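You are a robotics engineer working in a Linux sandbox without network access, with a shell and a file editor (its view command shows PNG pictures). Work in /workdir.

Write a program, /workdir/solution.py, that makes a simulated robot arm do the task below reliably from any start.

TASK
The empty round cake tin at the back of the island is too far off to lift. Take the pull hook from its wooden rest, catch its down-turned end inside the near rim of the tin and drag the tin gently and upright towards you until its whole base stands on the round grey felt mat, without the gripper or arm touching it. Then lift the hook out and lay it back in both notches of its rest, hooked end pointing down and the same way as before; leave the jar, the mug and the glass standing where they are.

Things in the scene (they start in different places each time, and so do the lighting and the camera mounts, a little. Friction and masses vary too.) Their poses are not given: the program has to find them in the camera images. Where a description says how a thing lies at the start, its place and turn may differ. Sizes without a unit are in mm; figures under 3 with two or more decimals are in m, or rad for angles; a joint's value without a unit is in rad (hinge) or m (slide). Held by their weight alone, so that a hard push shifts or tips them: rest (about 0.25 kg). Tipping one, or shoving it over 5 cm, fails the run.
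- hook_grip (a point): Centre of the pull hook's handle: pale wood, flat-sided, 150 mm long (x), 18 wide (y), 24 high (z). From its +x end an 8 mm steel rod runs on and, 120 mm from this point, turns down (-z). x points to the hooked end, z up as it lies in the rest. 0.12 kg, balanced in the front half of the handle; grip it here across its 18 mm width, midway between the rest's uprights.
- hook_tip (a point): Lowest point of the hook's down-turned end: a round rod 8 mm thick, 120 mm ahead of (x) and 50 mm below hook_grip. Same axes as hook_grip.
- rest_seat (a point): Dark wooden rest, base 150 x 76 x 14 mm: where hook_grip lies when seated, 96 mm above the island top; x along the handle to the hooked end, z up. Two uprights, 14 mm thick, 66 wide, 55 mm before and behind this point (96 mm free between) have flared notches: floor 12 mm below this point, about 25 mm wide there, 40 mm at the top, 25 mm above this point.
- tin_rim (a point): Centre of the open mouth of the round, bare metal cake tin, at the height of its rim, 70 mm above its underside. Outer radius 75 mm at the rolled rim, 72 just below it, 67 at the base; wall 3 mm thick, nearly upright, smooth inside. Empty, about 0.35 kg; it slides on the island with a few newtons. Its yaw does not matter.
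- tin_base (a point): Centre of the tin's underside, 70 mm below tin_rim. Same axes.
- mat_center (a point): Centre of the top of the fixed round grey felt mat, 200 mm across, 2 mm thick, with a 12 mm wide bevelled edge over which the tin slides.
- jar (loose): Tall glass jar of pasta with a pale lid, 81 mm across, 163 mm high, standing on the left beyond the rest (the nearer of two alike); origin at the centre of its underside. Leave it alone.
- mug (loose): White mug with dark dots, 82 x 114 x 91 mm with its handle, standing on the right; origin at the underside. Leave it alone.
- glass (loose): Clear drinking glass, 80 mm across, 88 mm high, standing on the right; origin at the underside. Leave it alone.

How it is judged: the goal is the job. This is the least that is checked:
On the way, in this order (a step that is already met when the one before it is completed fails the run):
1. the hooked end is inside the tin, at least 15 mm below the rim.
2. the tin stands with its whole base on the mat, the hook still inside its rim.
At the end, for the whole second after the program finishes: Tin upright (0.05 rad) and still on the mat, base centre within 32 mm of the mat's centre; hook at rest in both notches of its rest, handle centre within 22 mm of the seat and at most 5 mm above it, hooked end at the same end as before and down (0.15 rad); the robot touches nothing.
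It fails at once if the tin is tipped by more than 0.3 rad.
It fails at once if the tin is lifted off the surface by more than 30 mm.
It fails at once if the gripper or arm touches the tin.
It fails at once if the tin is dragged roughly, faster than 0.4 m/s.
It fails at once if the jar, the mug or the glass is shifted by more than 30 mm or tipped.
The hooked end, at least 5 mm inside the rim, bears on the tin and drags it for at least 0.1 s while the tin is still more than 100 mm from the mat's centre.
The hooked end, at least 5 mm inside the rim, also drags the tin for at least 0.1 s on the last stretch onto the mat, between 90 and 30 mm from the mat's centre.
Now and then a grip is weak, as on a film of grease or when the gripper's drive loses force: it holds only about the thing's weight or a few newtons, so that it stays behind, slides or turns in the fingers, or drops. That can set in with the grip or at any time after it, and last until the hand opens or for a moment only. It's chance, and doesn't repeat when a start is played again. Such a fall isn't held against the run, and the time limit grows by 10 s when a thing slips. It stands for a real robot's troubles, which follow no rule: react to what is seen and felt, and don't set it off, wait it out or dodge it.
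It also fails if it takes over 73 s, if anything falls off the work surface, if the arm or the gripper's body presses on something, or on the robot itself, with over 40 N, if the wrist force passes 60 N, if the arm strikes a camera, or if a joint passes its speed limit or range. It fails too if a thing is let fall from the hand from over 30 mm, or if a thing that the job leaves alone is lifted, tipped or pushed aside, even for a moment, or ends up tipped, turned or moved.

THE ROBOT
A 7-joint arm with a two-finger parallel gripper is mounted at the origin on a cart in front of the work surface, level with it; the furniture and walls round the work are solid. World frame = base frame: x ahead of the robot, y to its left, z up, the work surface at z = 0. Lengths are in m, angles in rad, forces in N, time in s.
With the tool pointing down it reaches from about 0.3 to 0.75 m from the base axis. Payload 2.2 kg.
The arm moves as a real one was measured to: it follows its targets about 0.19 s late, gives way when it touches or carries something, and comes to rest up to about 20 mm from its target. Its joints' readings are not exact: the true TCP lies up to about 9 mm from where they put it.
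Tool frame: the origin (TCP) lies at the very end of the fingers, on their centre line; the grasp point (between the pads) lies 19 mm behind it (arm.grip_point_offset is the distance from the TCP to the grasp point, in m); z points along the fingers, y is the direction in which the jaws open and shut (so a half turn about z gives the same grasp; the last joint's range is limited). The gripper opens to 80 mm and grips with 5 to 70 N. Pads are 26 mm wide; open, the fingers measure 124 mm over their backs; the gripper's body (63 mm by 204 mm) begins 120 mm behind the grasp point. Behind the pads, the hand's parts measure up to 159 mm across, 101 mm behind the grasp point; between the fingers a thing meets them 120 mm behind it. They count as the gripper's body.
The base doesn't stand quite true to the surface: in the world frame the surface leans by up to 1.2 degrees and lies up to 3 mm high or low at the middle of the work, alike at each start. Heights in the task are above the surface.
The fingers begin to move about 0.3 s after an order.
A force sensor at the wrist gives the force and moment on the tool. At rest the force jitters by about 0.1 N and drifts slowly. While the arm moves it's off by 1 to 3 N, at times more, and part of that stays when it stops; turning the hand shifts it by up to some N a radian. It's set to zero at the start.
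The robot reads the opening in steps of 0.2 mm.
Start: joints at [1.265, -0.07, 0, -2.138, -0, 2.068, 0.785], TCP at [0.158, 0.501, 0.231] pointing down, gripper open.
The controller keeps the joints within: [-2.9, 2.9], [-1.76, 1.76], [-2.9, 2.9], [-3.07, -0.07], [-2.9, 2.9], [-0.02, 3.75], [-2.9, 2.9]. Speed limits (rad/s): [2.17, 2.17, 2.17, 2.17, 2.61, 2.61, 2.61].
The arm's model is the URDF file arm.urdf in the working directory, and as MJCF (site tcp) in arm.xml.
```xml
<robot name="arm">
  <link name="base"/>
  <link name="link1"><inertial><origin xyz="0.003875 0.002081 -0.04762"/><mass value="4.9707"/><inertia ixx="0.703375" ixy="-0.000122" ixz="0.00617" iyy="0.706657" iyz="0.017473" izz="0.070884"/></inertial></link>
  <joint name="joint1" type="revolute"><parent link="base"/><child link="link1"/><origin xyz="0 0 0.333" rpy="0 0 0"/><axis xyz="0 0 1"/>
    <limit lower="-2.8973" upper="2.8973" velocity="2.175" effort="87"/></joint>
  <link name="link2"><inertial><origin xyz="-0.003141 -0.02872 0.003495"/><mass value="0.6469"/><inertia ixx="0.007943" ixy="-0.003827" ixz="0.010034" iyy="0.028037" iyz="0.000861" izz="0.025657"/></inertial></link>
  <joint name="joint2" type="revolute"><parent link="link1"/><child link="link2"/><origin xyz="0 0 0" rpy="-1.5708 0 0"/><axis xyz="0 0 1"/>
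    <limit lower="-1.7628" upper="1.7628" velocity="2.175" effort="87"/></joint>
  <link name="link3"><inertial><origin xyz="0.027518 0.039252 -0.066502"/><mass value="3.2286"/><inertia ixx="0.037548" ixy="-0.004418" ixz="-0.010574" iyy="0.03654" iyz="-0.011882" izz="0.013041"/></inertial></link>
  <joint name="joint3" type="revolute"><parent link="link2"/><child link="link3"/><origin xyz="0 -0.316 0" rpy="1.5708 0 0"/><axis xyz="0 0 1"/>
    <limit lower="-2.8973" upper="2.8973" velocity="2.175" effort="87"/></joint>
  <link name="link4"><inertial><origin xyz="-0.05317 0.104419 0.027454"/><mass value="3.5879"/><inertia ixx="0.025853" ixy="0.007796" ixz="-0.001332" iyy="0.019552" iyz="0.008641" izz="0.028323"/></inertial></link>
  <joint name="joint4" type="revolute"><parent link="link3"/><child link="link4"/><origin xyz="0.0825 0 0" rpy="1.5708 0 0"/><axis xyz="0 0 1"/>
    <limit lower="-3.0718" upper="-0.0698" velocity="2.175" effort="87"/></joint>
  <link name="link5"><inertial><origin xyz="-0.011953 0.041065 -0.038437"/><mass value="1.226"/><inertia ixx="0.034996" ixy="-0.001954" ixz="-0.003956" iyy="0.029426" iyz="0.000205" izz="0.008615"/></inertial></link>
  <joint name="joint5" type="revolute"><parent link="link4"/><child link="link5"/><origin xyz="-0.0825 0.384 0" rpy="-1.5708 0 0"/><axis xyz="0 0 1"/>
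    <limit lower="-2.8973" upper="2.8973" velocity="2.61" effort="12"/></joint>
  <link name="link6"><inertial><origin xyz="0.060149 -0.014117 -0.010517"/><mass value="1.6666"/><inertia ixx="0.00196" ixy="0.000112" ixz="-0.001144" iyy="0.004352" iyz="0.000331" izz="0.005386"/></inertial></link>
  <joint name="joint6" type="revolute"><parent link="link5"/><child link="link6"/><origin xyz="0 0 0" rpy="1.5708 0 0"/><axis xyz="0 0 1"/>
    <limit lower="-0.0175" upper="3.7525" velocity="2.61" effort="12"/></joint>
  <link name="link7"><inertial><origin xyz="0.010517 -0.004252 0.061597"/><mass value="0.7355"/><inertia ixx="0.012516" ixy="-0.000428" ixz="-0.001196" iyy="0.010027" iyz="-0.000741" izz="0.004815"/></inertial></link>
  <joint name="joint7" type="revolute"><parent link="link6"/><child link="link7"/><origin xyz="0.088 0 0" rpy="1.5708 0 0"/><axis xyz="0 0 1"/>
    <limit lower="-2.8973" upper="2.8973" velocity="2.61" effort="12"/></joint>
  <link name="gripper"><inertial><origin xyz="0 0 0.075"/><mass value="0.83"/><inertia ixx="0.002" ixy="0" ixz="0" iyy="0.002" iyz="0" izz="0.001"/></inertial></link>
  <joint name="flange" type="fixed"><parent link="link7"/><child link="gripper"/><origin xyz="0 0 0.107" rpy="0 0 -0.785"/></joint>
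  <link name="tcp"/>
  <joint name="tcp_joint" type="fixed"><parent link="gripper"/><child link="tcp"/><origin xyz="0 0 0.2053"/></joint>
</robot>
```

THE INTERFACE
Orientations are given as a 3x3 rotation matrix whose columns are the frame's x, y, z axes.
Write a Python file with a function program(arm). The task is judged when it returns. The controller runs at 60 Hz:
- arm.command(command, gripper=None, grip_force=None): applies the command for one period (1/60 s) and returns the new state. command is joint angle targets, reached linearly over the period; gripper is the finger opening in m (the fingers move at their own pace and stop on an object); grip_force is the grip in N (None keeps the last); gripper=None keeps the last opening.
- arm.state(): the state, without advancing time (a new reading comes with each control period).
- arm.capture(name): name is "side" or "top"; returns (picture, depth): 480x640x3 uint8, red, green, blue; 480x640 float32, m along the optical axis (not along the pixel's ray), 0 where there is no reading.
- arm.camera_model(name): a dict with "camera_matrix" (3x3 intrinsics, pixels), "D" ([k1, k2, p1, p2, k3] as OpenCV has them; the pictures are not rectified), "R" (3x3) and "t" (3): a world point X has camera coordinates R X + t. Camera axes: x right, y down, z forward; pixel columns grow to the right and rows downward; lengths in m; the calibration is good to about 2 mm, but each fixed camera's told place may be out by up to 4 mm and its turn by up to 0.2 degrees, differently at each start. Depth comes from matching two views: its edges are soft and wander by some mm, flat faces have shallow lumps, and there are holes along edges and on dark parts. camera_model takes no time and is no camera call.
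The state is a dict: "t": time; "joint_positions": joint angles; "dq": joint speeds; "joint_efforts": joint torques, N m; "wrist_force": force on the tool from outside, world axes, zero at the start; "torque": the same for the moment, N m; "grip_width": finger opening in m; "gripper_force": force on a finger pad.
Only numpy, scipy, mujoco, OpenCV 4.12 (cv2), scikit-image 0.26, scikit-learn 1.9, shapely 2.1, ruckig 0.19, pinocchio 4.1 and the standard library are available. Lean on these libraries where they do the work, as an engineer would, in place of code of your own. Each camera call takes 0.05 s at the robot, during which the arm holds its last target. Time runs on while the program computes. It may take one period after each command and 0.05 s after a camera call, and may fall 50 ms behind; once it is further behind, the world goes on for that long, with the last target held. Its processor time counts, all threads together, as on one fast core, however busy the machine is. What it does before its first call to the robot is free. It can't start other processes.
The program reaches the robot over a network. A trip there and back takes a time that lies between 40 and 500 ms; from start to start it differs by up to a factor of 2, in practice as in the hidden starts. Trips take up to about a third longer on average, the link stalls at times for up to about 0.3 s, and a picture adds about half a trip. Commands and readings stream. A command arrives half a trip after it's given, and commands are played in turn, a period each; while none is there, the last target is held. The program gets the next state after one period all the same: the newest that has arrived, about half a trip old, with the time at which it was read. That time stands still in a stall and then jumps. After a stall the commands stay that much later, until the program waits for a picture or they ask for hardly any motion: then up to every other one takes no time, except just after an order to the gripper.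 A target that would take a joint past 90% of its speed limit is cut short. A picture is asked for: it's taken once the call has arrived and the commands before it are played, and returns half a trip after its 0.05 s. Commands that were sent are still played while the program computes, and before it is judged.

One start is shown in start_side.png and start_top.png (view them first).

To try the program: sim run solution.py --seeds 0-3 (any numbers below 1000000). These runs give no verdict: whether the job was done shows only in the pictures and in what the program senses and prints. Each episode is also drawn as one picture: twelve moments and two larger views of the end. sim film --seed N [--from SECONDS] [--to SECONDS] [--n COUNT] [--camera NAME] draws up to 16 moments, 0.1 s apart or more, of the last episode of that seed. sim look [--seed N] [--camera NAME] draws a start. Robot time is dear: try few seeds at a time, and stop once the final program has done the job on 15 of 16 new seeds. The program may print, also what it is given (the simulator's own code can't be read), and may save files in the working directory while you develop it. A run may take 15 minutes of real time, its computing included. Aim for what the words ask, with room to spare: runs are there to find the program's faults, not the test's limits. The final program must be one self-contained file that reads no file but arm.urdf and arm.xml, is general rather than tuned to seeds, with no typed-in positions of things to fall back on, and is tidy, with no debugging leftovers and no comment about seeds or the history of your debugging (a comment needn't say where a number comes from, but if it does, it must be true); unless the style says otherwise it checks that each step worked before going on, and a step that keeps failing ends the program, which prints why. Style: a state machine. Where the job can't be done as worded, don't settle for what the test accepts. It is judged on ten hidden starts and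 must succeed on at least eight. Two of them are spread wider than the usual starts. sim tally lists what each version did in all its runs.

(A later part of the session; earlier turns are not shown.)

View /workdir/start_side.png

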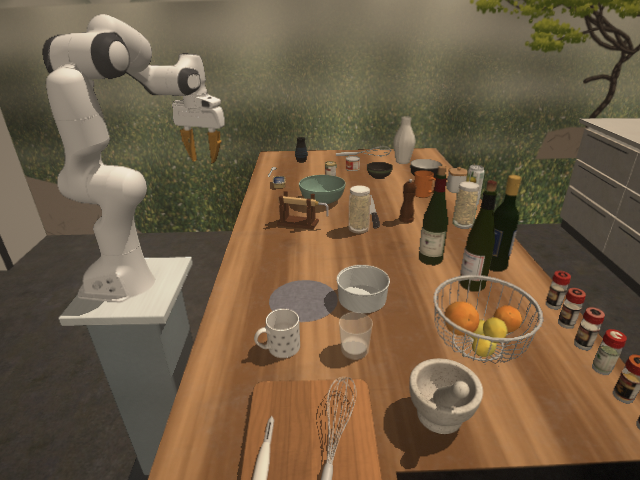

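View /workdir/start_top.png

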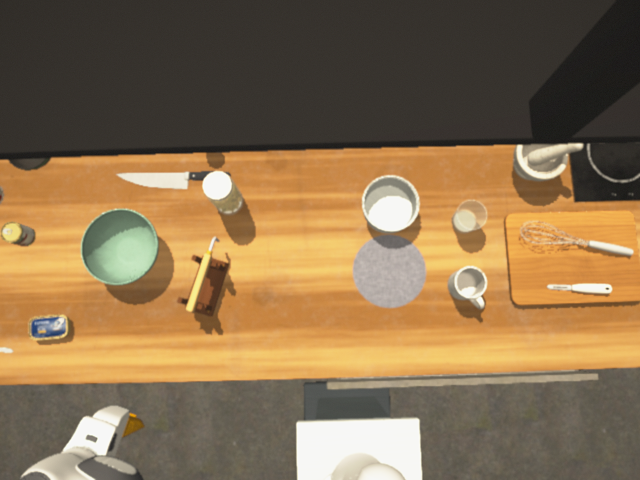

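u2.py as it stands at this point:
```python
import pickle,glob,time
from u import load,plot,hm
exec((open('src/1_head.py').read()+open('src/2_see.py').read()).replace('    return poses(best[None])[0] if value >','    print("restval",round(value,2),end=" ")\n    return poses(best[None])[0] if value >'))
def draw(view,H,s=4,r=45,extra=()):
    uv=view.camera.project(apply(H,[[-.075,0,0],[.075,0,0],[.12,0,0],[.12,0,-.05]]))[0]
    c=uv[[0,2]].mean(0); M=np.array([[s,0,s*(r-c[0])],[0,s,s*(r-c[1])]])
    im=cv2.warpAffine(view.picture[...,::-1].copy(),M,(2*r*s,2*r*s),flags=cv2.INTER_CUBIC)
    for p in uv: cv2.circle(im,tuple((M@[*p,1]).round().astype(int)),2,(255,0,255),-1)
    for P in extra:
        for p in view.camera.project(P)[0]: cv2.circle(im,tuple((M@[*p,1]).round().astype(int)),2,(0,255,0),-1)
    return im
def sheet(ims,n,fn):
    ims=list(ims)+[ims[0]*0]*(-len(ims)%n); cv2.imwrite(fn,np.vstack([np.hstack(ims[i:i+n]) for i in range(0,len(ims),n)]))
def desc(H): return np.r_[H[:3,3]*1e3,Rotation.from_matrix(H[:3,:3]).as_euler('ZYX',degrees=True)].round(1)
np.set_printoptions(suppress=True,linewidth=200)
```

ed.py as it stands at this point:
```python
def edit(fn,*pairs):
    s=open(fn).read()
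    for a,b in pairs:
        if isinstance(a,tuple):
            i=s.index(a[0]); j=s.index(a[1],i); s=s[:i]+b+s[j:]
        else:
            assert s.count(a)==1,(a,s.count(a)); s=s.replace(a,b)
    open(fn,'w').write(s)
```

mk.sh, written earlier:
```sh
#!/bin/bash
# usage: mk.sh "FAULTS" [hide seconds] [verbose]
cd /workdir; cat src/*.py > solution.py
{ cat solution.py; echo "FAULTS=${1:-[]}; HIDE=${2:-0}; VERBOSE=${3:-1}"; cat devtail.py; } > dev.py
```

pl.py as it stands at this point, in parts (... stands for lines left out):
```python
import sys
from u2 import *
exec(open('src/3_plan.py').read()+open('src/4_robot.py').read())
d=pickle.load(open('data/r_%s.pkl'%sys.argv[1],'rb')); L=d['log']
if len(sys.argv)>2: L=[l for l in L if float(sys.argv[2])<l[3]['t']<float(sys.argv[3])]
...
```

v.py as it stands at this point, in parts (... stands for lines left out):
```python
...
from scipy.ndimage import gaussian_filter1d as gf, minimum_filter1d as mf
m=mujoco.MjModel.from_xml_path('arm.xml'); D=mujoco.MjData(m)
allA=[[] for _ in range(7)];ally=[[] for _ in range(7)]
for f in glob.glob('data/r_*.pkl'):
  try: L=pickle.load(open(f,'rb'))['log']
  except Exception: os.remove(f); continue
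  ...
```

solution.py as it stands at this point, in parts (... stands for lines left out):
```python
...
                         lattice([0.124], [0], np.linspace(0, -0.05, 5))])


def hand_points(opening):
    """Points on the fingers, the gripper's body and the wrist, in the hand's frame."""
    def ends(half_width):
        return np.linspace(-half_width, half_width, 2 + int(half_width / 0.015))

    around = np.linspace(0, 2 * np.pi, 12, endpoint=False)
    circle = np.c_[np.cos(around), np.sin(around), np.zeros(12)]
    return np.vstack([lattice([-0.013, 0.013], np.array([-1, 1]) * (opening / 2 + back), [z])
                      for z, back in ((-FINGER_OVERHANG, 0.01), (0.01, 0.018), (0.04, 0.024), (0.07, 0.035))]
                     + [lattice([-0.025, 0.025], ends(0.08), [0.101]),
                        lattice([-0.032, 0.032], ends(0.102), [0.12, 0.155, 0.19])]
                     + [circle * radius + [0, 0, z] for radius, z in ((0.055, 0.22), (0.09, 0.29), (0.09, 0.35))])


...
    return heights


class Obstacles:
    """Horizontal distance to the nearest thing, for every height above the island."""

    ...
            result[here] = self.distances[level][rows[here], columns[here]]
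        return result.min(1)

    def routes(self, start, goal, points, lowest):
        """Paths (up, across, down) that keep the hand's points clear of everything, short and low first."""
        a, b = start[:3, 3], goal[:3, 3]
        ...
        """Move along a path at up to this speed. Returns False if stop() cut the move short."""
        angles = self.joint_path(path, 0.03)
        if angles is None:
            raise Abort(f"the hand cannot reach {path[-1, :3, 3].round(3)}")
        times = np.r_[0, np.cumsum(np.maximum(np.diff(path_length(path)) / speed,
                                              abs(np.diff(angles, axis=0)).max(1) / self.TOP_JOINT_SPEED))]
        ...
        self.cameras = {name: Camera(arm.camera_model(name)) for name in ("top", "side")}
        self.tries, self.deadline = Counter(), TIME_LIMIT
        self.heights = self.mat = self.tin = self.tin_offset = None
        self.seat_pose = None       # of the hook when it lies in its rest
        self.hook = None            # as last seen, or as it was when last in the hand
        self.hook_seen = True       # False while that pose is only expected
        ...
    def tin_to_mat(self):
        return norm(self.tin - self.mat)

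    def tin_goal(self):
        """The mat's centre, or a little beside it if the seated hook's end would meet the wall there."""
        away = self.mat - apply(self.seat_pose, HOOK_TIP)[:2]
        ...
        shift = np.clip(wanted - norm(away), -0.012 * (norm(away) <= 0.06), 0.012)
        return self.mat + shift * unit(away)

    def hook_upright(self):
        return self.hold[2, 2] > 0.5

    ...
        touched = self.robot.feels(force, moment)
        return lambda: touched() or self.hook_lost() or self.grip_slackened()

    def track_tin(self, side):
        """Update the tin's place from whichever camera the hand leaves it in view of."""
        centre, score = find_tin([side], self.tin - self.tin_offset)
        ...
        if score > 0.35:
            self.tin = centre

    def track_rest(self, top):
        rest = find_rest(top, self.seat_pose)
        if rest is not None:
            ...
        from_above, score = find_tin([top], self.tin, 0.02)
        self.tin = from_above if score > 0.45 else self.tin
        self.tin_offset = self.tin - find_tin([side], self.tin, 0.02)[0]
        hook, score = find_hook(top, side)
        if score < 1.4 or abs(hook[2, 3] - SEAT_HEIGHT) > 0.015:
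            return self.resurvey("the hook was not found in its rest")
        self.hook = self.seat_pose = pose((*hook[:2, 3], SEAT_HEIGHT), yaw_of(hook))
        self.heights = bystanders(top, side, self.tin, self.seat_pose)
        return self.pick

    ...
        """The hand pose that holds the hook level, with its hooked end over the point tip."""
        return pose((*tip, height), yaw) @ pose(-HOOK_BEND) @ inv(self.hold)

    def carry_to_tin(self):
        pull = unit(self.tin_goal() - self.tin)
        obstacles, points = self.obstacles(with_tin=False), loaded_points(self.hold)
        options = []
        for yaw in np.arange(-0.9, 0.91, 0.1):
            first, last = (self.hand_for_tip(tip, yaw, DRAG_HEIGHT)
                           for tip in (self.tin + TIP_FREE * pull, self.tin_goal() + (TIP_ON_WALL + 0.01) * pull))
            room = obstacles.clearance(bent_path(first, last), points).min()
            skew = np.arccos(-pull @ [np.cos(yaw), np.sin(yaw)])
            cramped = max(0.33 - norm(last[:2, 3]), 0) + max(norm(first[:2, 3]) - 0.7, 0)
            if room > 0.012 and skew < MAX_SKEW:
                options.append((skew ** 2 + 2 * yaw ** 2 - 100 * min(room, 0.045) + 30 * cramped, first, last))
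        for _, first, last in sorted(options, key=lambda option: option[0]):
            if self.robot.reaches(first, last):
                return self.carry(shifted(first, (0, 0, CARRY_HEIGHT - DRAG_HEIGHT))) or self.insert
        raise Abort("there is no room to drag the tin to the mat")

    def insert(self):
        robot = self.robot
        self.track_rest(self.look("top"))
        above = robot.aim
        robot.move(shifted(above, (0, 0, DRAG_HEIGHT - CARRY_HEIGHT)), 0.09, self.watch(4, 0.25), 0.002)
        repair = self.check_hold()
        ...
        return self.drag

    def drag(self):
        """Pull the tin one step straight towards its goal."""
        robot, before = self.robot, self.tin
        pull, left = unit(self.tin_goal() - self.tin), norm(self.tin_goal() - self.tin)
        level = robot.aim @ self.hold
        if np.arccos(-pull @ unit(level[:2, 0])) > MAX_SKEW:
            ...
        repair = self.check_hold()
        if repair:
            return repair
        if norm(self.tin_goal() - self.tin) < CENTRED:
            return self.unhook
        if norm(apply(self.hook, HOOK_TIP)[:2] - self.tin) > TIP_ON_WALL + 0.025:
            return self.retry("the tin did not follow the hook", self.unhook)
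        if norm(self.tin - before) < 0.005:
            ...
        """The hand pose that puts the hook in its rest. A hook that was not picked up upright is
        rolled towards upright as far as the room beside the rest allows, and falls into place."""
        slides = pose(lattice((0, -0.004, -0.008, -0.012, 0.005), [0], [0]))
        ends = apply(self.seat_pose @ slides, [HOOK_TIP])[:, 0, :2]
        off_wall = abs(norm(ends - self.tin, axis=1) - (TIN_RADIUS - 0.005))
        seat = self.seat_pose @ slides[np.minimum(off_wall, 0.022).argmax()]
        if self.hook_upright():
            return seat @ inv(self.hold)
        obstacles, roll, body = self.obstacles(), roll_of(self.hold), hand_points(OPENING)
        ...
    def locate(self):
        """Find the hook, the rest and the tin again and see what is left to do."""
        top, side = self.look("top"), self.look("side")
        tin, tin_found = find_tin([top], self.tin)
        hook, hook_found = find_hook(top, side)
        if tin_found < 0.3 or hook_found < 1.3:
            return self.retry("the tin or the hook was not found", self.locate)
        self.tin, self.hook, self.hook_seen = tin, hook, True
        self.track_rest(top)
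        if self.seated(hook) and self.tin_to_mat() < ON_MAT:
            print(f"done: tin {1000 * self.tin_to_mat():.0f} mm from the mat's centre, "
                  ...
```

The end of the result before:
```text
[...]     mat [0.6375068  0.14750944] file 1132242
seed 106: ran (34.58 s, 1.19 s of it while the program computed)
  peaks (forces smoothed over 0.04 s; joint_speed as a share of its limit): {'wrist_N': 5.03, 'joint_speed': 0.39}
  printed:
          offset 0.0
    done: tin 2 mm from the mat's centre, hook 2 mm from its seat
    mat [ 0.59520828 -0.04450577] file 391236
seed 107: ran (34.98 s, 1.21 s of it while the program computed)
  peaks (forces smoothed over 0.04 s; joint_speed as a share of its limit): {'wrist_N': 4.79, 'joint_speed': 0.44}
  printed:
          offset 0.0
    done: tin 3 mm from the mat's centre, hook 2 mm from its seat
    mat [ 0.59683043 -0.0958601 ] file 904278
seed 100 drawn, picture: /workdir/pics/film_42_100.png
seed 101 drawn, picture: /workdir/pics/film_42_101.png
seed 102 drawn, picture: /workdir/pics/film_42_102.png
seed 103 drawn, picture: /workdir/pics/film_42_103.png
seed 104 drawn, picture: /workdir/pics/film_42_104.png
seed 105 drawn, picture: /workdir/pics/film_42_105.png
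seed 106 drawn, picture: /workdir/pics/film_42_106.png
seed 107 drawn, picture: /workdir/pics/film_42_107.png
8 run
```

```bash
cd /workdir; python pl.py 685558; cat > cl.py <<'E'
import sys
from u2 import *
exec(open('src/3_plan.py').read()+open('src/4_robot.py').read())
hm_=[]
for f in sorted(glob.glob('data/r_*.pkl')):
  d=pickle.load(open(f,'rb')); C={n:Camera(m) for n,m in d['cams'].items()}
  def view(p):
    c=C[p[1]]; c.from_surface=p[6]; return View(c,p[3][0],p[3][1].astype(np.float32))
  P=d['pics']; o=Obstacles(d['heights'],d['seat']); room=[];ft=[];sc=[]
  for p in P:
    if p[5] is not None and p[1]=='side' and p[0]!='locate':
      room.append(o.clearance(p[4][None],loaded_points(p[5]))[0] if p[0]!='lift' else 1); t,s=find_tin([view(p)]); sc.append(s)
      if p[0] in('insert','drag'):
        q=apply(p[4],hand_points(.018)); q=q[q[:,2]<.1]; ft.append(norm(q[:,:2]-t,axis=1).min()-.075)
  a,b=P[0],P[-2]; a=(a[0],a[1],a[2],a[3],0,0,b[6]); A,B=view(a),view(b)
  R0,R1=find_rest(A,d['seat']),find_rest(B,d['seat'])
  diff=cv2.absdiff(A.picture,B.picture)
  print(f,'room',round(min(room)*1e3),'finger-tin',round(min(ft)*1e3),'tin score',round(float(min(sc)),2),'rest moved',desc(inv(R0)@R1)[[0,1,3]])
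  hm_.append(np.vstack([B.picture[130:380,130:530,::-1],(diff[130:380,130:530].astype(int)*3).clip(0,255).astype(np.uint8)]))
sheet(hm_,4,'m2.png')
E
sed -i 's/^exec((open.*/exec(open("src\/1_head.py").read()+open("src\/2_see.py").read())/' u2.py; python cl.py
```

View /workdir/m.png

View /workdir/m2.png

```text
data/r_1123061.pkl room 58 finger-tin 70 tin score 0.69 rest moved [ 0.1 -1.3  1.5]
data/r_1132242.pkl room 62 finger-tin 51 tin score 0.74 rest moved [-0.1  0.6  0.8]
data/r_391236.pkl room 60 finger-tin 65 tin score 0.6 rest moved [-0.6  0.2  2.1]
data/r_438978.pkl room 54 finger-tin 68 tin score 0.6 rest moved [-0.2 -0.1  0.4]
data/r_514610.pkl room 61 finger-tin 63 tin score 0.69 rest moved [-0.7 -0.1 -0.7]
data/r_685558.pkl room 36 finger-tin 62 tin score 0.67 rest moved [ 2.1  0.7 -1.5]
data/r_904114.pkl room 55 finger-tin 43 tin score 0.74 rest moved [-0.4 -0.1  0.3]
data/r_904278.pkl room 62 finger-tin 62 tin score 0.64 rest moved [-1.7  0.  -0.4]
```

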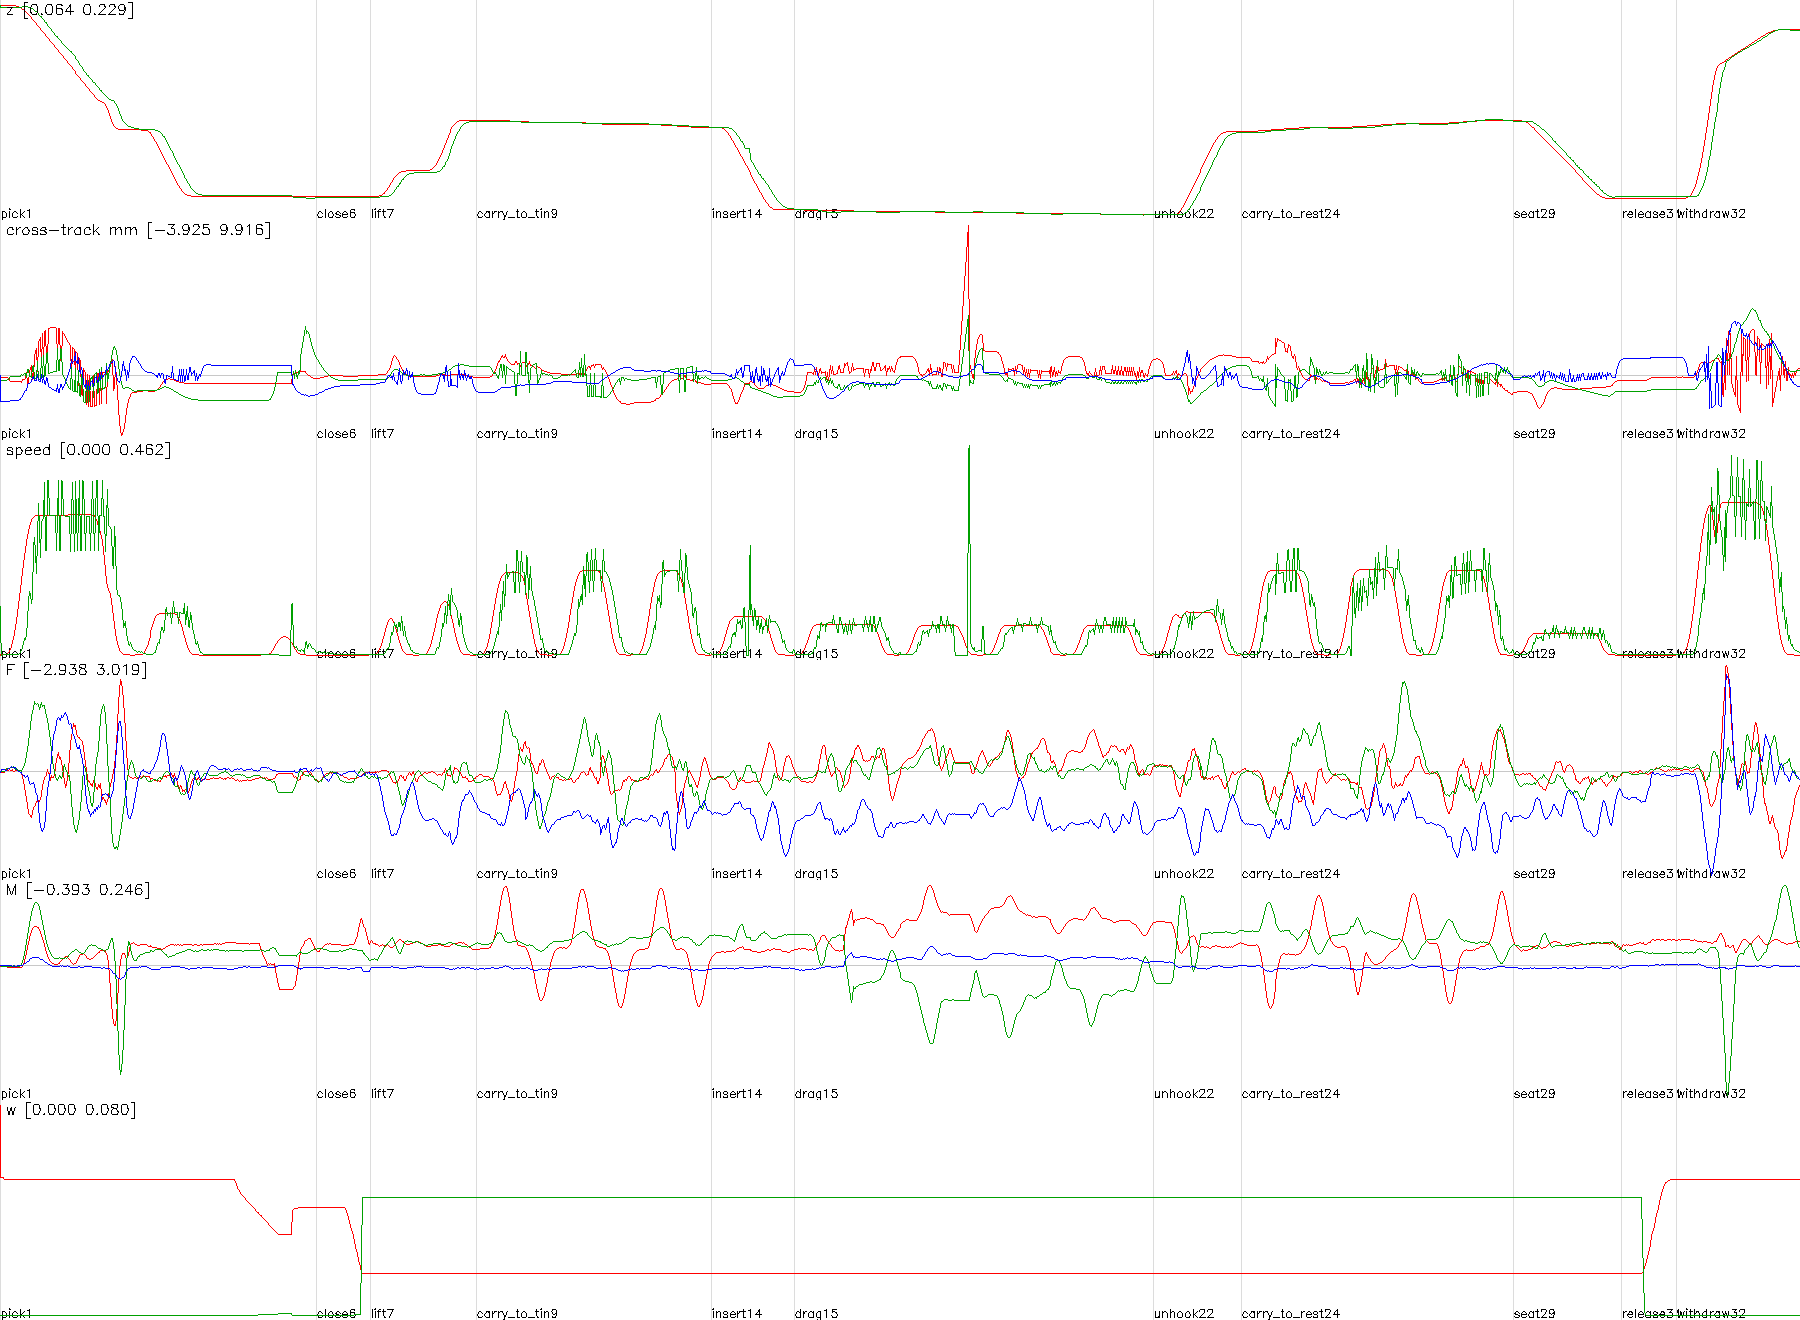

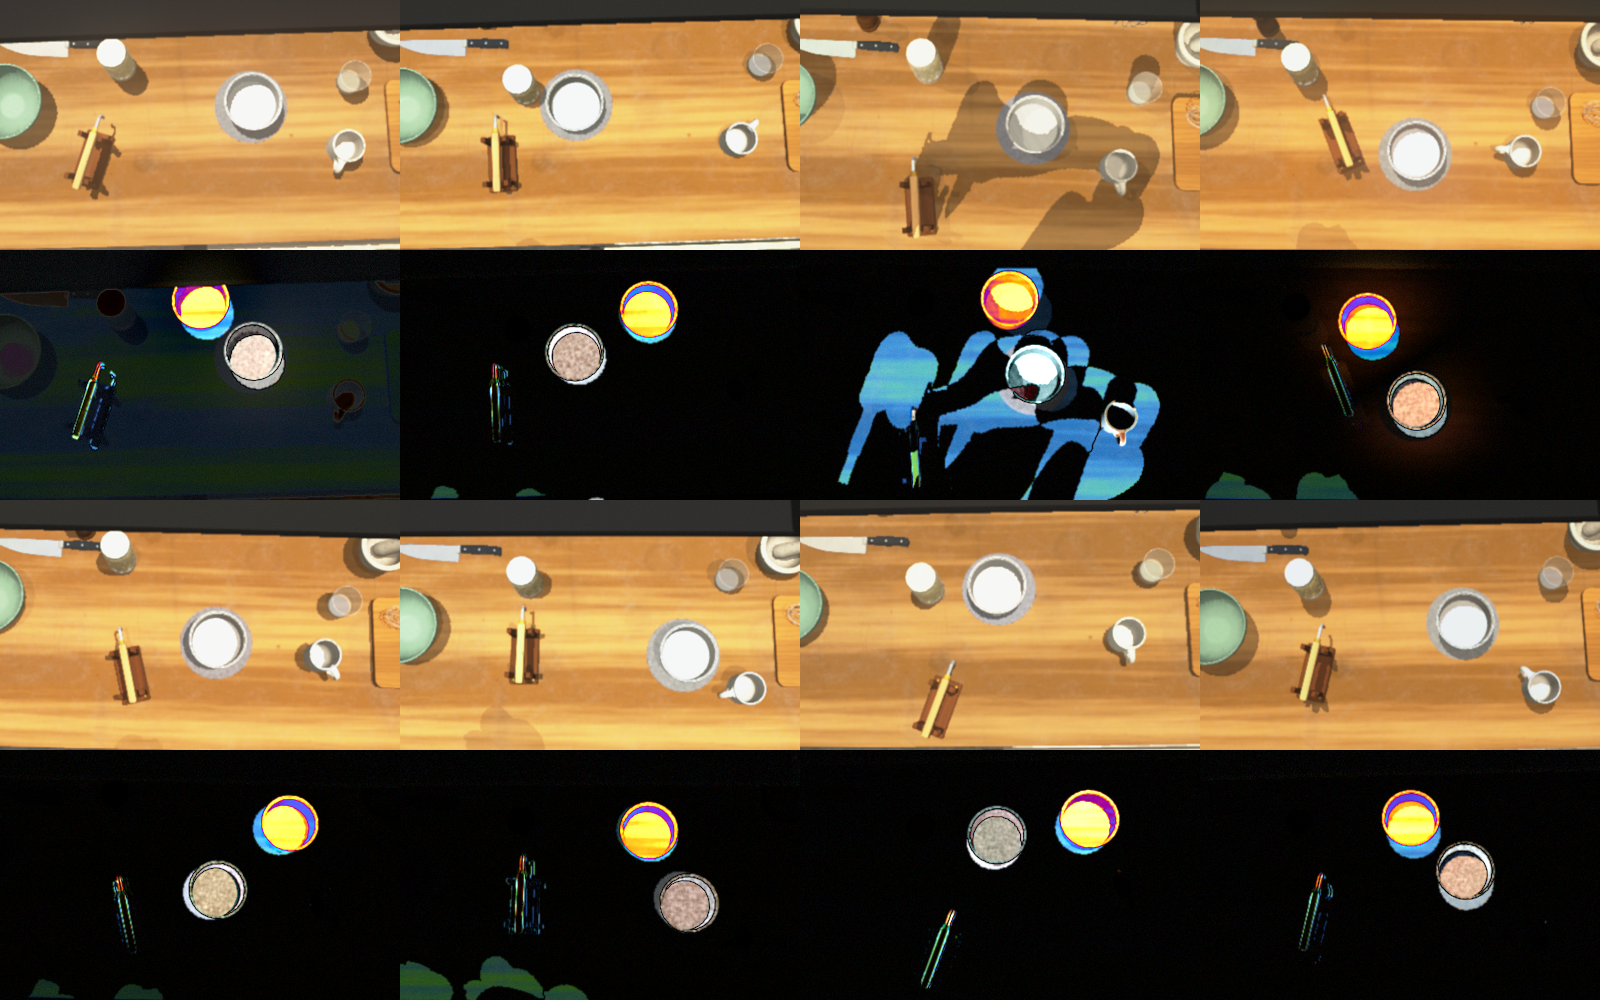

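```bash
cd /workdir; python - <<'E'
from ed import edit
edit('src/3_plan.py',
('''

def hand_points(opening):''','''CIRCLE = apply(pose(yaw=np.arange(24) * np.pi / 12), [(1, 0, 0)])[:, 0]
TIN_POINTS = CIRCLE * TIN_RADIUS + [0, 0, 0.04]


def hand_points(opening):'''),
('''    around = np.linspace(0, 2 * np.pi, 12, endpoint=False)
    circle = np.c_[np.cos(around), np.sin(around), np.zeros(12)]
''',''),("[circle * radius + [0, 0, z] for radius, z in ((0.055, 0.22), (0.09, 0.29), (0.09, 0.35))])","[CIRCLE[::2] * radius + [0, 0, z]\n                        for radius, z in ((0.055, 0.22), (0.09, 0.29), (0.09, 0.35))])"),
('''    def routes(self''','''    def tin_course(self, tin, mat, seated_tip):
        """The places to drag the tin to in turn. The last is the mat's centre, or a little beside it
        if the tin would stand too near something there, or under the end of the seated hook."""
        offsets = np.vstack([np.zeros(3), 0.006 * CIRCLE[::2], 0.012 * CIRCLE[::2]])
        places = pose(offsets + [*mat, 0])
        room = np.minimum(self.clearance(places, TIN_POINTS), off_wall(seated_tip, places[:, :2, 3]))
        goal = places[(np.minimum(room, 0.015) - 0.05 * norm(offsets, axis=1)).argmax()]
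        start, across = pose((*tin, 0)), np.cross(unit(goal[:3, 3] - [*tin, 0]), [0, 0, 1])
        wanted = min(0.012, *self.clearance(np.array([start, goal]), TIN_POINTS) - CELL)
        for swerve in (0, 0.02, -0.02, 0.04, -0.04, 0.06, -0.06):
            corners = [(start + goal)[:3, 3] / 2 + swerve * across] if swerve else []
            if self.clearance(bent_path(start, goal, corners), TIN_POINTS).min() >= wanted:
                return [point[:2] for point in (*corners, goal[:3, 3])]
        raise Abort("the tin's way to the mat is blocked")

    def routes(self'''),
('''class Obstacles:''','''def off_wall(tip, tin):
    """Gap between the hook's upright end and the wall of the tin, inside it or outside."""
    return abs(norm(tip[..., :2] - tin, axis=-1) - (TIN_RADIUS - 0.004)) - 0.004 - ROD_RADIUS


class Obstacles:'''))
edit('src/5_job.py',
(("    def tin_goal(self):","    def hook_upright"),""),
("        self.seat_pose = None ","        self.course = []            # where the tin is still to be dragged to\n        self.seat_pose = None "),
(("    def carry_to_tin(self):","    def insert(self):"),'''    def carry_to_tin(self):
        """Choose the tin's course and a yaw of the hook that has room all along it, and go there."""
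        obstacles, points = self.obstacles(with_tin=False), loaded_points(self.hold)
        self.course = obstacles.tin_course(self.tin, self.mat, apply(self.seat_pose, HOOK_TIP))
        pulls = unit(np.diff([self.tin, *self.course], axis=0))
        tips = [self.tin + TIP_FREE * pulls[0], *(self.course + (TIP_ON_WALL + 0.005) * pulls)]
        options = []
        for yaw in np.arange(-1.2, 1.21, 0.1):
            first, *corners, last = (self.hand_for_tip(tip, yaw, DRAG_HEIGHT) for tip in tips)
            room = obstacles.clearance(bent_path(first, last, [c[:3, 3] for c in corners]), points).min()
            skew = np.arccos(-pulls @ [np.cos(yaw), np.sin(yaw)]).max()
            cramped = max(0.33 - norm(last[:2, 3]), 0) + max(norm(first[:2, 3]) - 0.7, 0)
            if room > 0.01 and skew < MAX_SKEW - 0.1:
                options.append((skew ** 2 + 2 * yaw ** 2 - 100 * min(room, 0.04) + 30 * cramped, first, last))
        for _, first, last in sorted(options, key=lambda option: option[0]):
            above = shifted(first, (0, 0, CARRY_HEIGHT - DRAG_HEIGHT))
            if self.robot.reaches(above, first, last):
                return self.carry(above) or self.insert
        raise Abort("there is no room to drag the tin to the mat")

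'''),
("one step straight towards its goal","one step along its course"),
("pull, left = unit(self.tin_goal() - self.tin), norm(self.tin_goal() - self.tin)","pull, left = unit(self.course[0] - self.tin), norm(self.course[0] - self.tin)"),
('''        if norm(self.tin_goal() - self.tin) < CENTRED:
            return self.unhook
''','''        if norm(self.course[0] - self.tin) < CENTRED * len(self.course):
            self.course.pop(0)
            return self.drag if self.course else self.unhook
'''),
('''        ends = apply(self.seat_pose @ slides, [HOOK_TIP])[:, 0, :2]
        off_wall = abs(norm(ends - self.tin, axis=1) - (TIN_RADIUS - 0.005))
        seat = self.seat_pose @ slides[np.minimum(off_wall, 0.022).argmax()]
''','''        gaps = off_wall(apply(self.seat_pose @ slides, [HOOK_TIP])[:, 0], self.tin)
        seat = self.seat_pose @ slides[np.minimum(gaps, 0.012).argmax()]
'''),
(("    def track_tin(","    def track_rest("),'''    def track_tin(self, side, top=None):
        """Update the tin's place from whichever camera sees enough of it. Returns whether one did."""
        centre, score = find_tin([side], self.tin - self.tin_offset)
        centre += self.tin_offset
        if top or score < 0.5:
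            from_above = find_tin([top or self.look("top")], self.tin)
            if from_above[1] > min(score, 0.6):
                centre, score = from_above
        if score > 0.35:
            self.tin = centre
        return score > 0.35

'''),
('''        tin, tin_found = find_tin([top], self.tin)
        hook, hook_found = find_hook(top, side)
        if tin_found < 0.3 or hook_found < 1.3:
            return self.retry("the tin or the hook was not found", self.locate)
        self.tin, self.hook, self.hook_seen = tin, hook, True
''','''        hook, score = find_hook(top, side)
        if not self.track_tin(side, top) or score < 1.3:
            return self.retry("the tin or the hook was not found", self.locate)
        self.hook, self.hook_seen = hook, True
'''))
E
./mk.sh; cat > synth.py <<'E'
import sys,time,traceback
exec(open('solution.py').read())
class Arm:
    grip_point_offset=.0189
    def __init__(s): s.q=np.array([1.265,-.07,0,-2.138,0,2.068,.785])
    def state(s): return dict(t=0,joint_positions=s.q.copy(),dq=np.zeros(7),grip_width=.016,gripper_force=45)
    def camera_model(s,n): return None
Camera=lambda m:None
model=mujoco.MjModel.from_xml_path('arm.xml')
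def trial(seed,drop):
    g=np.random.default_rng(seed); U=g.uniform
    while 1:
        seat=pose((U(.33,.58),U(.13,.4),SEAT_HEIGHT),U(-.55,.55)); mat=np.array([U(.47,.74),U(-.22,.2)]); a=U(-1.4,1.4); tin=mat+U(.18,.28)*np.array([np.cos(a),np.sin(a)])
        things=[((U(.64,.82),U(.22,.4)),.045,.175),((U(.43,.58),U(-.38,-.26)),.06,.1),((U(.62,.78),U(-.38,-.28)),.045,.1),((.62,.6),.105,.095)]
        if not(.65<tin[0]<.84 and abs(tin[1])<.25): continue
        pts=apply(seat,np.vstack([lattice(np.linspace(-.075,.075,5),[-.038,.038],[0])]))[:,:2]; tip=apply(seat,HOOK_TIP)[:2]
        if norm(pts-mat,axis=1).min()<.105 or min(norm(pts-tin,axis=1).min(),norm(tip-tin))<.11: continue
        if all(norm(tin-c)>r+.085 and norm(mat-c)>r+.095 and norm(tip-c)>r+.012 and norm(pts-c,axis=1).min()>r+.02 for c,r,h in things): break
    J=Job(Arm(),model); R=J.robot; J.mat,J.tin,J.seat_pose,J.hook,J.centred=mat,tin,seat,seat,True
    J.heights=np.zeros(GRID.shape[:2],np.float32)
    for c,r,h in things: J.heights[norm(GRID-c,axis=-1)<r]=h
    worst=[1,'']; name=['']
    def follow(path,speed,stop=None,tolerance=0):
        a=R.joint_path(path,.03)
        if a is None: raise Abort('cannot reach')
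        R.q=a[-1]; R.state['joint_positions']=R.q.copy()
        P=loaded_points(J.hold) if R.payload else hand_points(OPENING)
        c=Obstacles(J.heights,pose((5,5,0))).clearance(path,P).min()
        if c<worst[0]: worst[:]=c,name[0]
        return True
    R.follow=follow; R.grip=lambda o,f=None:(.016 if abs(J.hook[2,2])>.5 else .022)
    def ch(): J.hook=R.hand@J.hold
    J.check_hold=ch; J.look=lambda n:None; J.track_rest=lambda v:None; J.check_hooked_end=lambda:None; J.touch_island=lambda gr:R.move(gr,1)
    J.retry=lambda why,s:s
    def locate():
        if J.laid is not None: J.hook=J.laid; J.laid=None; return J.pick
    J.laid=None; J.locate=locate; sd=J.set_down
    def set_down():
        s=sd(); J.laid=R.hand@J.hold; J.laid=pose((*J.laid[:2,3],.026 if J.hook_upright() else .01),yaw_of(J.laid),-.19*J.hook_upright(),roll_of(J.hold)); return s
    J.set_down=set_down
    st=J.pick
    if drop:
        if g.random()<.5: J.tin=mat.copy()
        o=J.obstacles()
        while 1:
            u=U(0,1); c=(1-u)*seat[:2,3]+u*((tin if J.tin is tin else mat)-[.13,0])+g.normal(0,.025,2); k=g.choice(4,p=[.3,.3,.1,.3])
            J.hook=pose((*c,.026 if k==0 else .01),g.normal(0,.5),-.19*(k==0),k*np.pi/2)
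            if o.clearance(J.hook[None],HOOK_POINTS).min()>0.002: break
        R.follow(bent_path(R.aim,pose((.19,.27,.23))),1)
    tmax=0
    try:
        for n in range(60):
            name[0]=st.__name__; t=time.time(); st=st(); tmax=max(tmax,time.time()-t)
            if not st: break
        else: return 'loop',worst,tmax
    except Abort as e: return '%s: %s'%(name[0],e),worst,tmax,'seat',seat[:2,3].round(2),round(yaw_of(seat),2),'mat',mat.round(2),'tin',tin.round(2),'hook',J.hook[:3,3].round(2),round(roll_of(J.hook),1),round(yaw_of(J.hook),1)
    return 'ok',worst,tmax
drop=int(sys.argv[1]); C=Counter()
for s in range(int(sys.argv[2]),int(sys.argv[3])):
    r=trial(s,drop); C[r[0]]+=1
    if r[0]!='ok' or r[1][0]<.008: print(s,*r)
print(C)
E
export OMP_NUM_THREADS=1; python synth.py 0 0 150 > o1 & python synth.py 1 0 150 > o2; wait; cat o1 o2
```

```text
Counter({'ok': 150})
0 carry_to_rest: there is no room to turn the hook upright [np.float64(0.028181400150060654), 'lift'] 0.3246018886566162 seat [0.58 0.39] 0.2 mat [0.65 0.07] tin [0.83 0.01] hook [0.58 0.24 0.14] 1.6 0.1
2 carry_to_rest: there is no room to turn the hook upright [np.float64(0.14931628108024597), 'lift'] 0.3137946128845215 seat [0.44 0.22] -0.5 mat [ 0.58 -0.07] tin [ 0.76 -0.05] hook [ 0.62 -0.02  0.14] -1.6 0.8
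3 carry_to_rest: there is no room to turn the hook upright [np.float64(0.1594511717557907), 'lift'] 0.30536460876464844 seat [0.48 0.33] 0.5 mat [0.55 0.05] tin [0.73 0.16] hook [0.46 0.16 0.14] -3.1 0.3
4 carry_to_rest: there is no room to turn the hook upright [np.float64(0.18880465626716614), 'lift'] 0.31622767448425293 seat [0.46 0.39] -0.17 mat [ 0.53 -0.  ] tin [0.78 0.1 ] hook [0.41 0.14 0.14] 1.6 -0.4
5 carry_to_rest: there is no room to turn the hook upright [np.float64(0.1204976812005043), 'pick'] 0.3096904754638672 seat [0.57 0.37] 0.38 mat [ 0.58 -0.01] tin [0.74 0.08] hook [0.5  0.15 0.14] 1.6 -0.5
9 carry_to_rest: there is no room to turn the hook upright [np.float64(0.10786047577857971), 'pick'] 0.3199753761291504 seat [0.54 0.4 ] 0.31 mat [0.56 0.08] tin [ 0.77 -0.06] hook [0.61 0.11 0.14] 1.6 -0.5
10 loop [np.float64(0.08639068156480789), 'lift'] 0.33347034454345703
19 carry_to_rest: there is no room to turn the hook upright [np.float64(0.06719999015331268), 'lift'] 0.3085012435913086 seat [0.44 0.38] -0.25 mat [ 0.49 -0.09] tin [0.7  0.06] hook [0.55 0.12 0.14] 1.6 0.2
21 carry_to_rest: there is no room to turn the hook upright [np.float64(0.1545860767364502), 'set_down'] 0.2943856716156006 seat [0.52 0.29] -0.08 mat [0.52 0.11] tin [ 0.68 -0.08] hook [0.43 0.22 0.14] -3.1 -0.0
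23 pick: the hook lies where the hand cannot take it [1, ''] 0 seat [0.58 0.21] 0.31 mat [0.51 0.03] tin [ 0.7  -0.06] hook [0.51 0.13 0.01] -1.6 0.1
26 loop [np.float64(0.24773497879505157), 'lift'] 0.34653425216674805
30 ok [np.float64(0.0), 'carry_to_rest'] 0.3313636779785156
36 pick: the hook lies where the hand cannot take it [1, ''] 0 seat [0.38 0.24] 0.43 mat [0.58 0.07] tin [0.81 0.07] hook [0.42 0.18 0.01] 1.6 0.2
37 carry_to_rest: there is no room to turn the hook upright [np.float64(0.009590699337422848), 'lift'] 0.32033777236938477 seat [0.49 0.32] -0.22 mat [ 0.66 -0.07] tin [0.82 0.01] hook [0.5  0.2  0.14] 1.6 -0.0
39 pick: the hook lies where the hand cannot take it [1, ''] 0 seat [0.46 0.28] -0.4 mat [0.55 0.02] tin [0.69 0.17] hook [0.47 0.21 0.03] 0.0 -0.4
41 pick: the hook lies where the hand cannot take it [1, ''] 0 seat [0.54 0.37] -0.3 mat [0.51 0.15] tin [ 0.66 -0.07] hook [0.46 0.25 0.01] -1.6 0.5
42 pick: the hook lies where the hand cannot take it [1, ''] 0 seat [0.52 0.25] 0.39 mat [ 0.66 -0.18] tin [0.72 0.07] hook [0.53 0.18 0.03] 0.0 0.4
45 pick: the hook lies where the hand cannot take it [1, ''] 0 seat [0.38 0.16] 0.54 mat [0.57 0.07] tin [ 0.69 -0.06] hook [0.42 0.11 0.01] -1.6 0.7
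46 loop [np.float64(0.14512556791305542), 'set_down'] 0.33212709426879883
50 carry_to_rest: there is no room to turn the hook upright [np.float64(0.13904187083244324), 'lift'] 0.3159635066986084 seat [0.36 0.16] 0.53 mat [0.63 0.15] tin [ 0.68 -0.08] hook [0.47 0.1  0.14] 1.6 1.0
51 carry_to_rest: there is no room to turn the hook upright [np.float64(0.24767908453941345), 'lift'] 0.3037705421447754 seat [0.35 0.18] -0.02 mat [0.57 0.02] tin [ 0.78 -0.08] hook [0.37 0.07 0.14] -1.6 -0.1
52 pick: the hook lies where the hand cannot take it [1, ''] 0 seat [0.35 0.4 ] -0.48 mat [ 0.6  -0.05] tin [0.74 0.08] hook [0.43 0.31 0.01] -1.6 0.1
54 pick: the hook lies where the hand cannot take it [1, ''] 0 seat [0.38 0.38] -0.1 mat [ 0.55 -0.  ] tin [ 0.81 -0.07] hook [0.46 0.3  0.01] 1.6 0.1
55 carry_to_rest: there is no room to turn the hook upright [np.float64(0.21536286175251007), 'set_down'] 0.31282567977905273 seat [0.46 0.27] -0.34 mat [0.49 0.04] tin [ 0.69 -0.04] hook [0.43 0.15 0.14] -3.1 -0.0
56 carry_to_rest: there is no room to turn the hook upright [np.float64(0.18699535727500916), 'lift'] 0.3126671314239502 seat [0.49 0.28] -0.13 mat [0.52 0.12] tin [0.75 0.11] hook [0.39 0.1  0.14] -3.1 -1.0
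58 pick: the hook lies where the hand cannot take it [1, ''] 0 seat [0.54 0.15] -0.4 mat [0.74 0.08] tin [ 0.83 -0.16] hook [0.52 0.08 0.01] 1.6 -0.2
59 pick: the hook lies where the hand cannot take it [1, ''] 0 seat [0.47 0.23] -0.09 mat [0.61 0.09] tin [ 0.77 -0.01] hook [0.49 0.16 0.01] 1.6 0.1
61 carry_to_rest: there is no room to turn the hook upright [np.float64(0.28198155760765076), 'lift'] 0.3010580539703369 seat [0.49 0.27] 0.44 mat [ 0.54 -0.02] tin [0.79 0.08] hook [0.47 0.09 0.14] -1.6 -0.0
63 carry_to_rest: there is no room to turn the hook upright [np.float64(0.1462697833776474), 'lift'] 0.3070051670074463 seat [0.42 0.22] -0.2 mat [ 0.61 -0.19] tin [ 0.76 -0.03] hook [0.56 0.14 0.14] -1.6 0.4
67 carry_to_rest: there is no room to turn the hook upright [np.float64(0.0766976848244667), 'lift'] 0.3238224983215332 seat [0.54 0.39] 0.24 mat [ 0.56 -0.06] tin [ 0.72 -0.21] hook [0.54 0.28 0.14] 1.6 0.3
79 pick: the hook lies where the hand cannot take it [1, ''] 0 seat [0.35 0.21] -0.39 mat [ 0.61 -0.1 ] tin [0.66 0.09] hook [0.48 0.17 0.01] -1.6 1.0
83 carry_to_rest: there is no room to turn the hook upright [np.float64(0.12173487991094589), 'lift'] 0.2958369255065918 seat [0.41 0.32] 0.04 mat [ 0.53 -0.  ] tin [0.73 0.17] hook [0.43 0.21 0.14] -1.6 0.5
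84 carry_to_rest: there is no room to turn the hook upright [np.float64(0.25238603353500366), 'lift'] 0.3027825355529785 seat [0.41 0.23] 0.27 mat [0.56 0.01] tin [ 0.67 -0.18] hook [0.43 0.13 0.14] -1.6 0.6
89 pick: the hook lies where the hand cannot take it [1, ''] 0 seat [0.39 0.38] -0.38 mat [ 0.67 -0.08] tin [ 0.84 -0.21] hook [0.35 0.32 0.01] -1.6 -0.3
97 pick: the hook lies where the hand cannot take it [1, ''] 0 seat [0.54 0.15] 0.49 mat [ 0.47 -0.11] tin [ 0.67 -0.02] hook [0.55 0.07 0.01] -1.6 0.3
98 carry_to_rest: there is no room to turn the hook upright [np.float64(0.06719999015331268), 'lift'] 0.30553674697875977 seat [0.43 0.24] 0.47 mat [0.65 0.02] tin [ 0.8  -0.09] hook [0.48 0.15 0.14] -1.6 0.7
99 pick: the hook lies where the hand cannot take it [1, ''] 0 seat [0.57 0.22] -0.29 mat [0.66 0.02] tin [0.83 0.19] hook [0.67 0.17 0.01] 1.6 1.0
100 carry_to_rest: there is no room to turn the hook upright [np.float64(0.012000000104308128), 'set_down'] 0.3141939640045166 seat [0.39 0.39] -0.17 mat [0.61 0.14] tin [0.8  0.24] hook [0.58 0.32 0.14] -1.6 -0.0
105 carry_to_rest: there is no room to turn the hook upright [np.float64(0.14499537646770477), 'set_down'] 0.2991912364959717 seat [0.34 0.37] -0.01 mat [0.58 0.08] tin [ 0.8  -0.09] hook [0.41 0.27 0.14] -1.6 0.7
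108 carry_to_rest: there is no room to turn the hook upright [np.float64(0.02759069763123989), 'lift'] 0.30487871170043945 seat [0.36 0.4 ] -0.34 mat [ 0.56 -0.13] tin [0.78 0.02] hook [0.47 0.29 0.14] 1.6 -0.5
110 ok [np.float64(0.003000000026077032), 'turn_over'] 0.3045837879180908
111 loop [np.float64(0.21340467035770416), 'lift'] 0.3085322380065918
120 carry_to_rest: there is no room to turn the hook upright [np.float64(0.06531628966331482), 'lift'] 0.2953674793243408 seat [0.49 0.24] 0.3 mat [ 0.57 -0.17] tin [0.67 0.06] hook [0.46 0.15 0.14] 1.6 -0.1
130 pick: the hook lies where the hand cannot take it [1, ''] 0 seat [0.37 0.39] -0.02 mat [ 0.6  -0.08] tin [0.78 0.11] hook [0.42 0.32 0.03] -0.0 -0.2
135 pick: the hook lies where the hand cannot take it [1, ''] 0 seat [0.37 0.2 ] 0.44 mat [ 0.52 -0.08] tin [0.73 0.04] hook [0.36 0.1  0.03] 0.0 0.2
139 carry_to_rest: there is no room to turn the hook upright [np.float64(0.20313024520874023), 'lift'] 0.29086971282958984 seat [0.4  0.37] -0.5 mat [0.49 0.14] tin [0.68 0.14] hook [0.38 0.25 0.14] 1.6 0.1
144 pick: the hook lies where the hand cannot take it [1, ''] 0 seat [0.45 0.34] 0.36 mat [ 0.54 -0.13] tin [0.7  0.09] hook [0.45 0.26 0.01] -1.6 -0.2
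146 carry_to_rest: there is no room to turn the hook upright [np.float64(0.21153955161571503), 'pick'] 0.290360689163208 seat [0.42 0.27] -0.41 mat [0.56 0.14] tin [ 0.69 -0.03] hook [0.42 0.17 0.14] -3.1 -1.0
147 carry_to_rest: there is no room to turn the hook upright [np.float64(0.05813489481806755), 'lift'] 0.3005106449127197 seat [0.58 0.34] 0.15 mat [0.62 0.11] tin [ 0.77 -0.  ] hook [0.51 0.23 0.14] -1.6 0.3
Counter({'ok': 103, 'carry_to_rest: there is no room to turn the hook upright': 26, 'pick: the hook lies where the hand cannot take it': 17, 'loop': 4})
```

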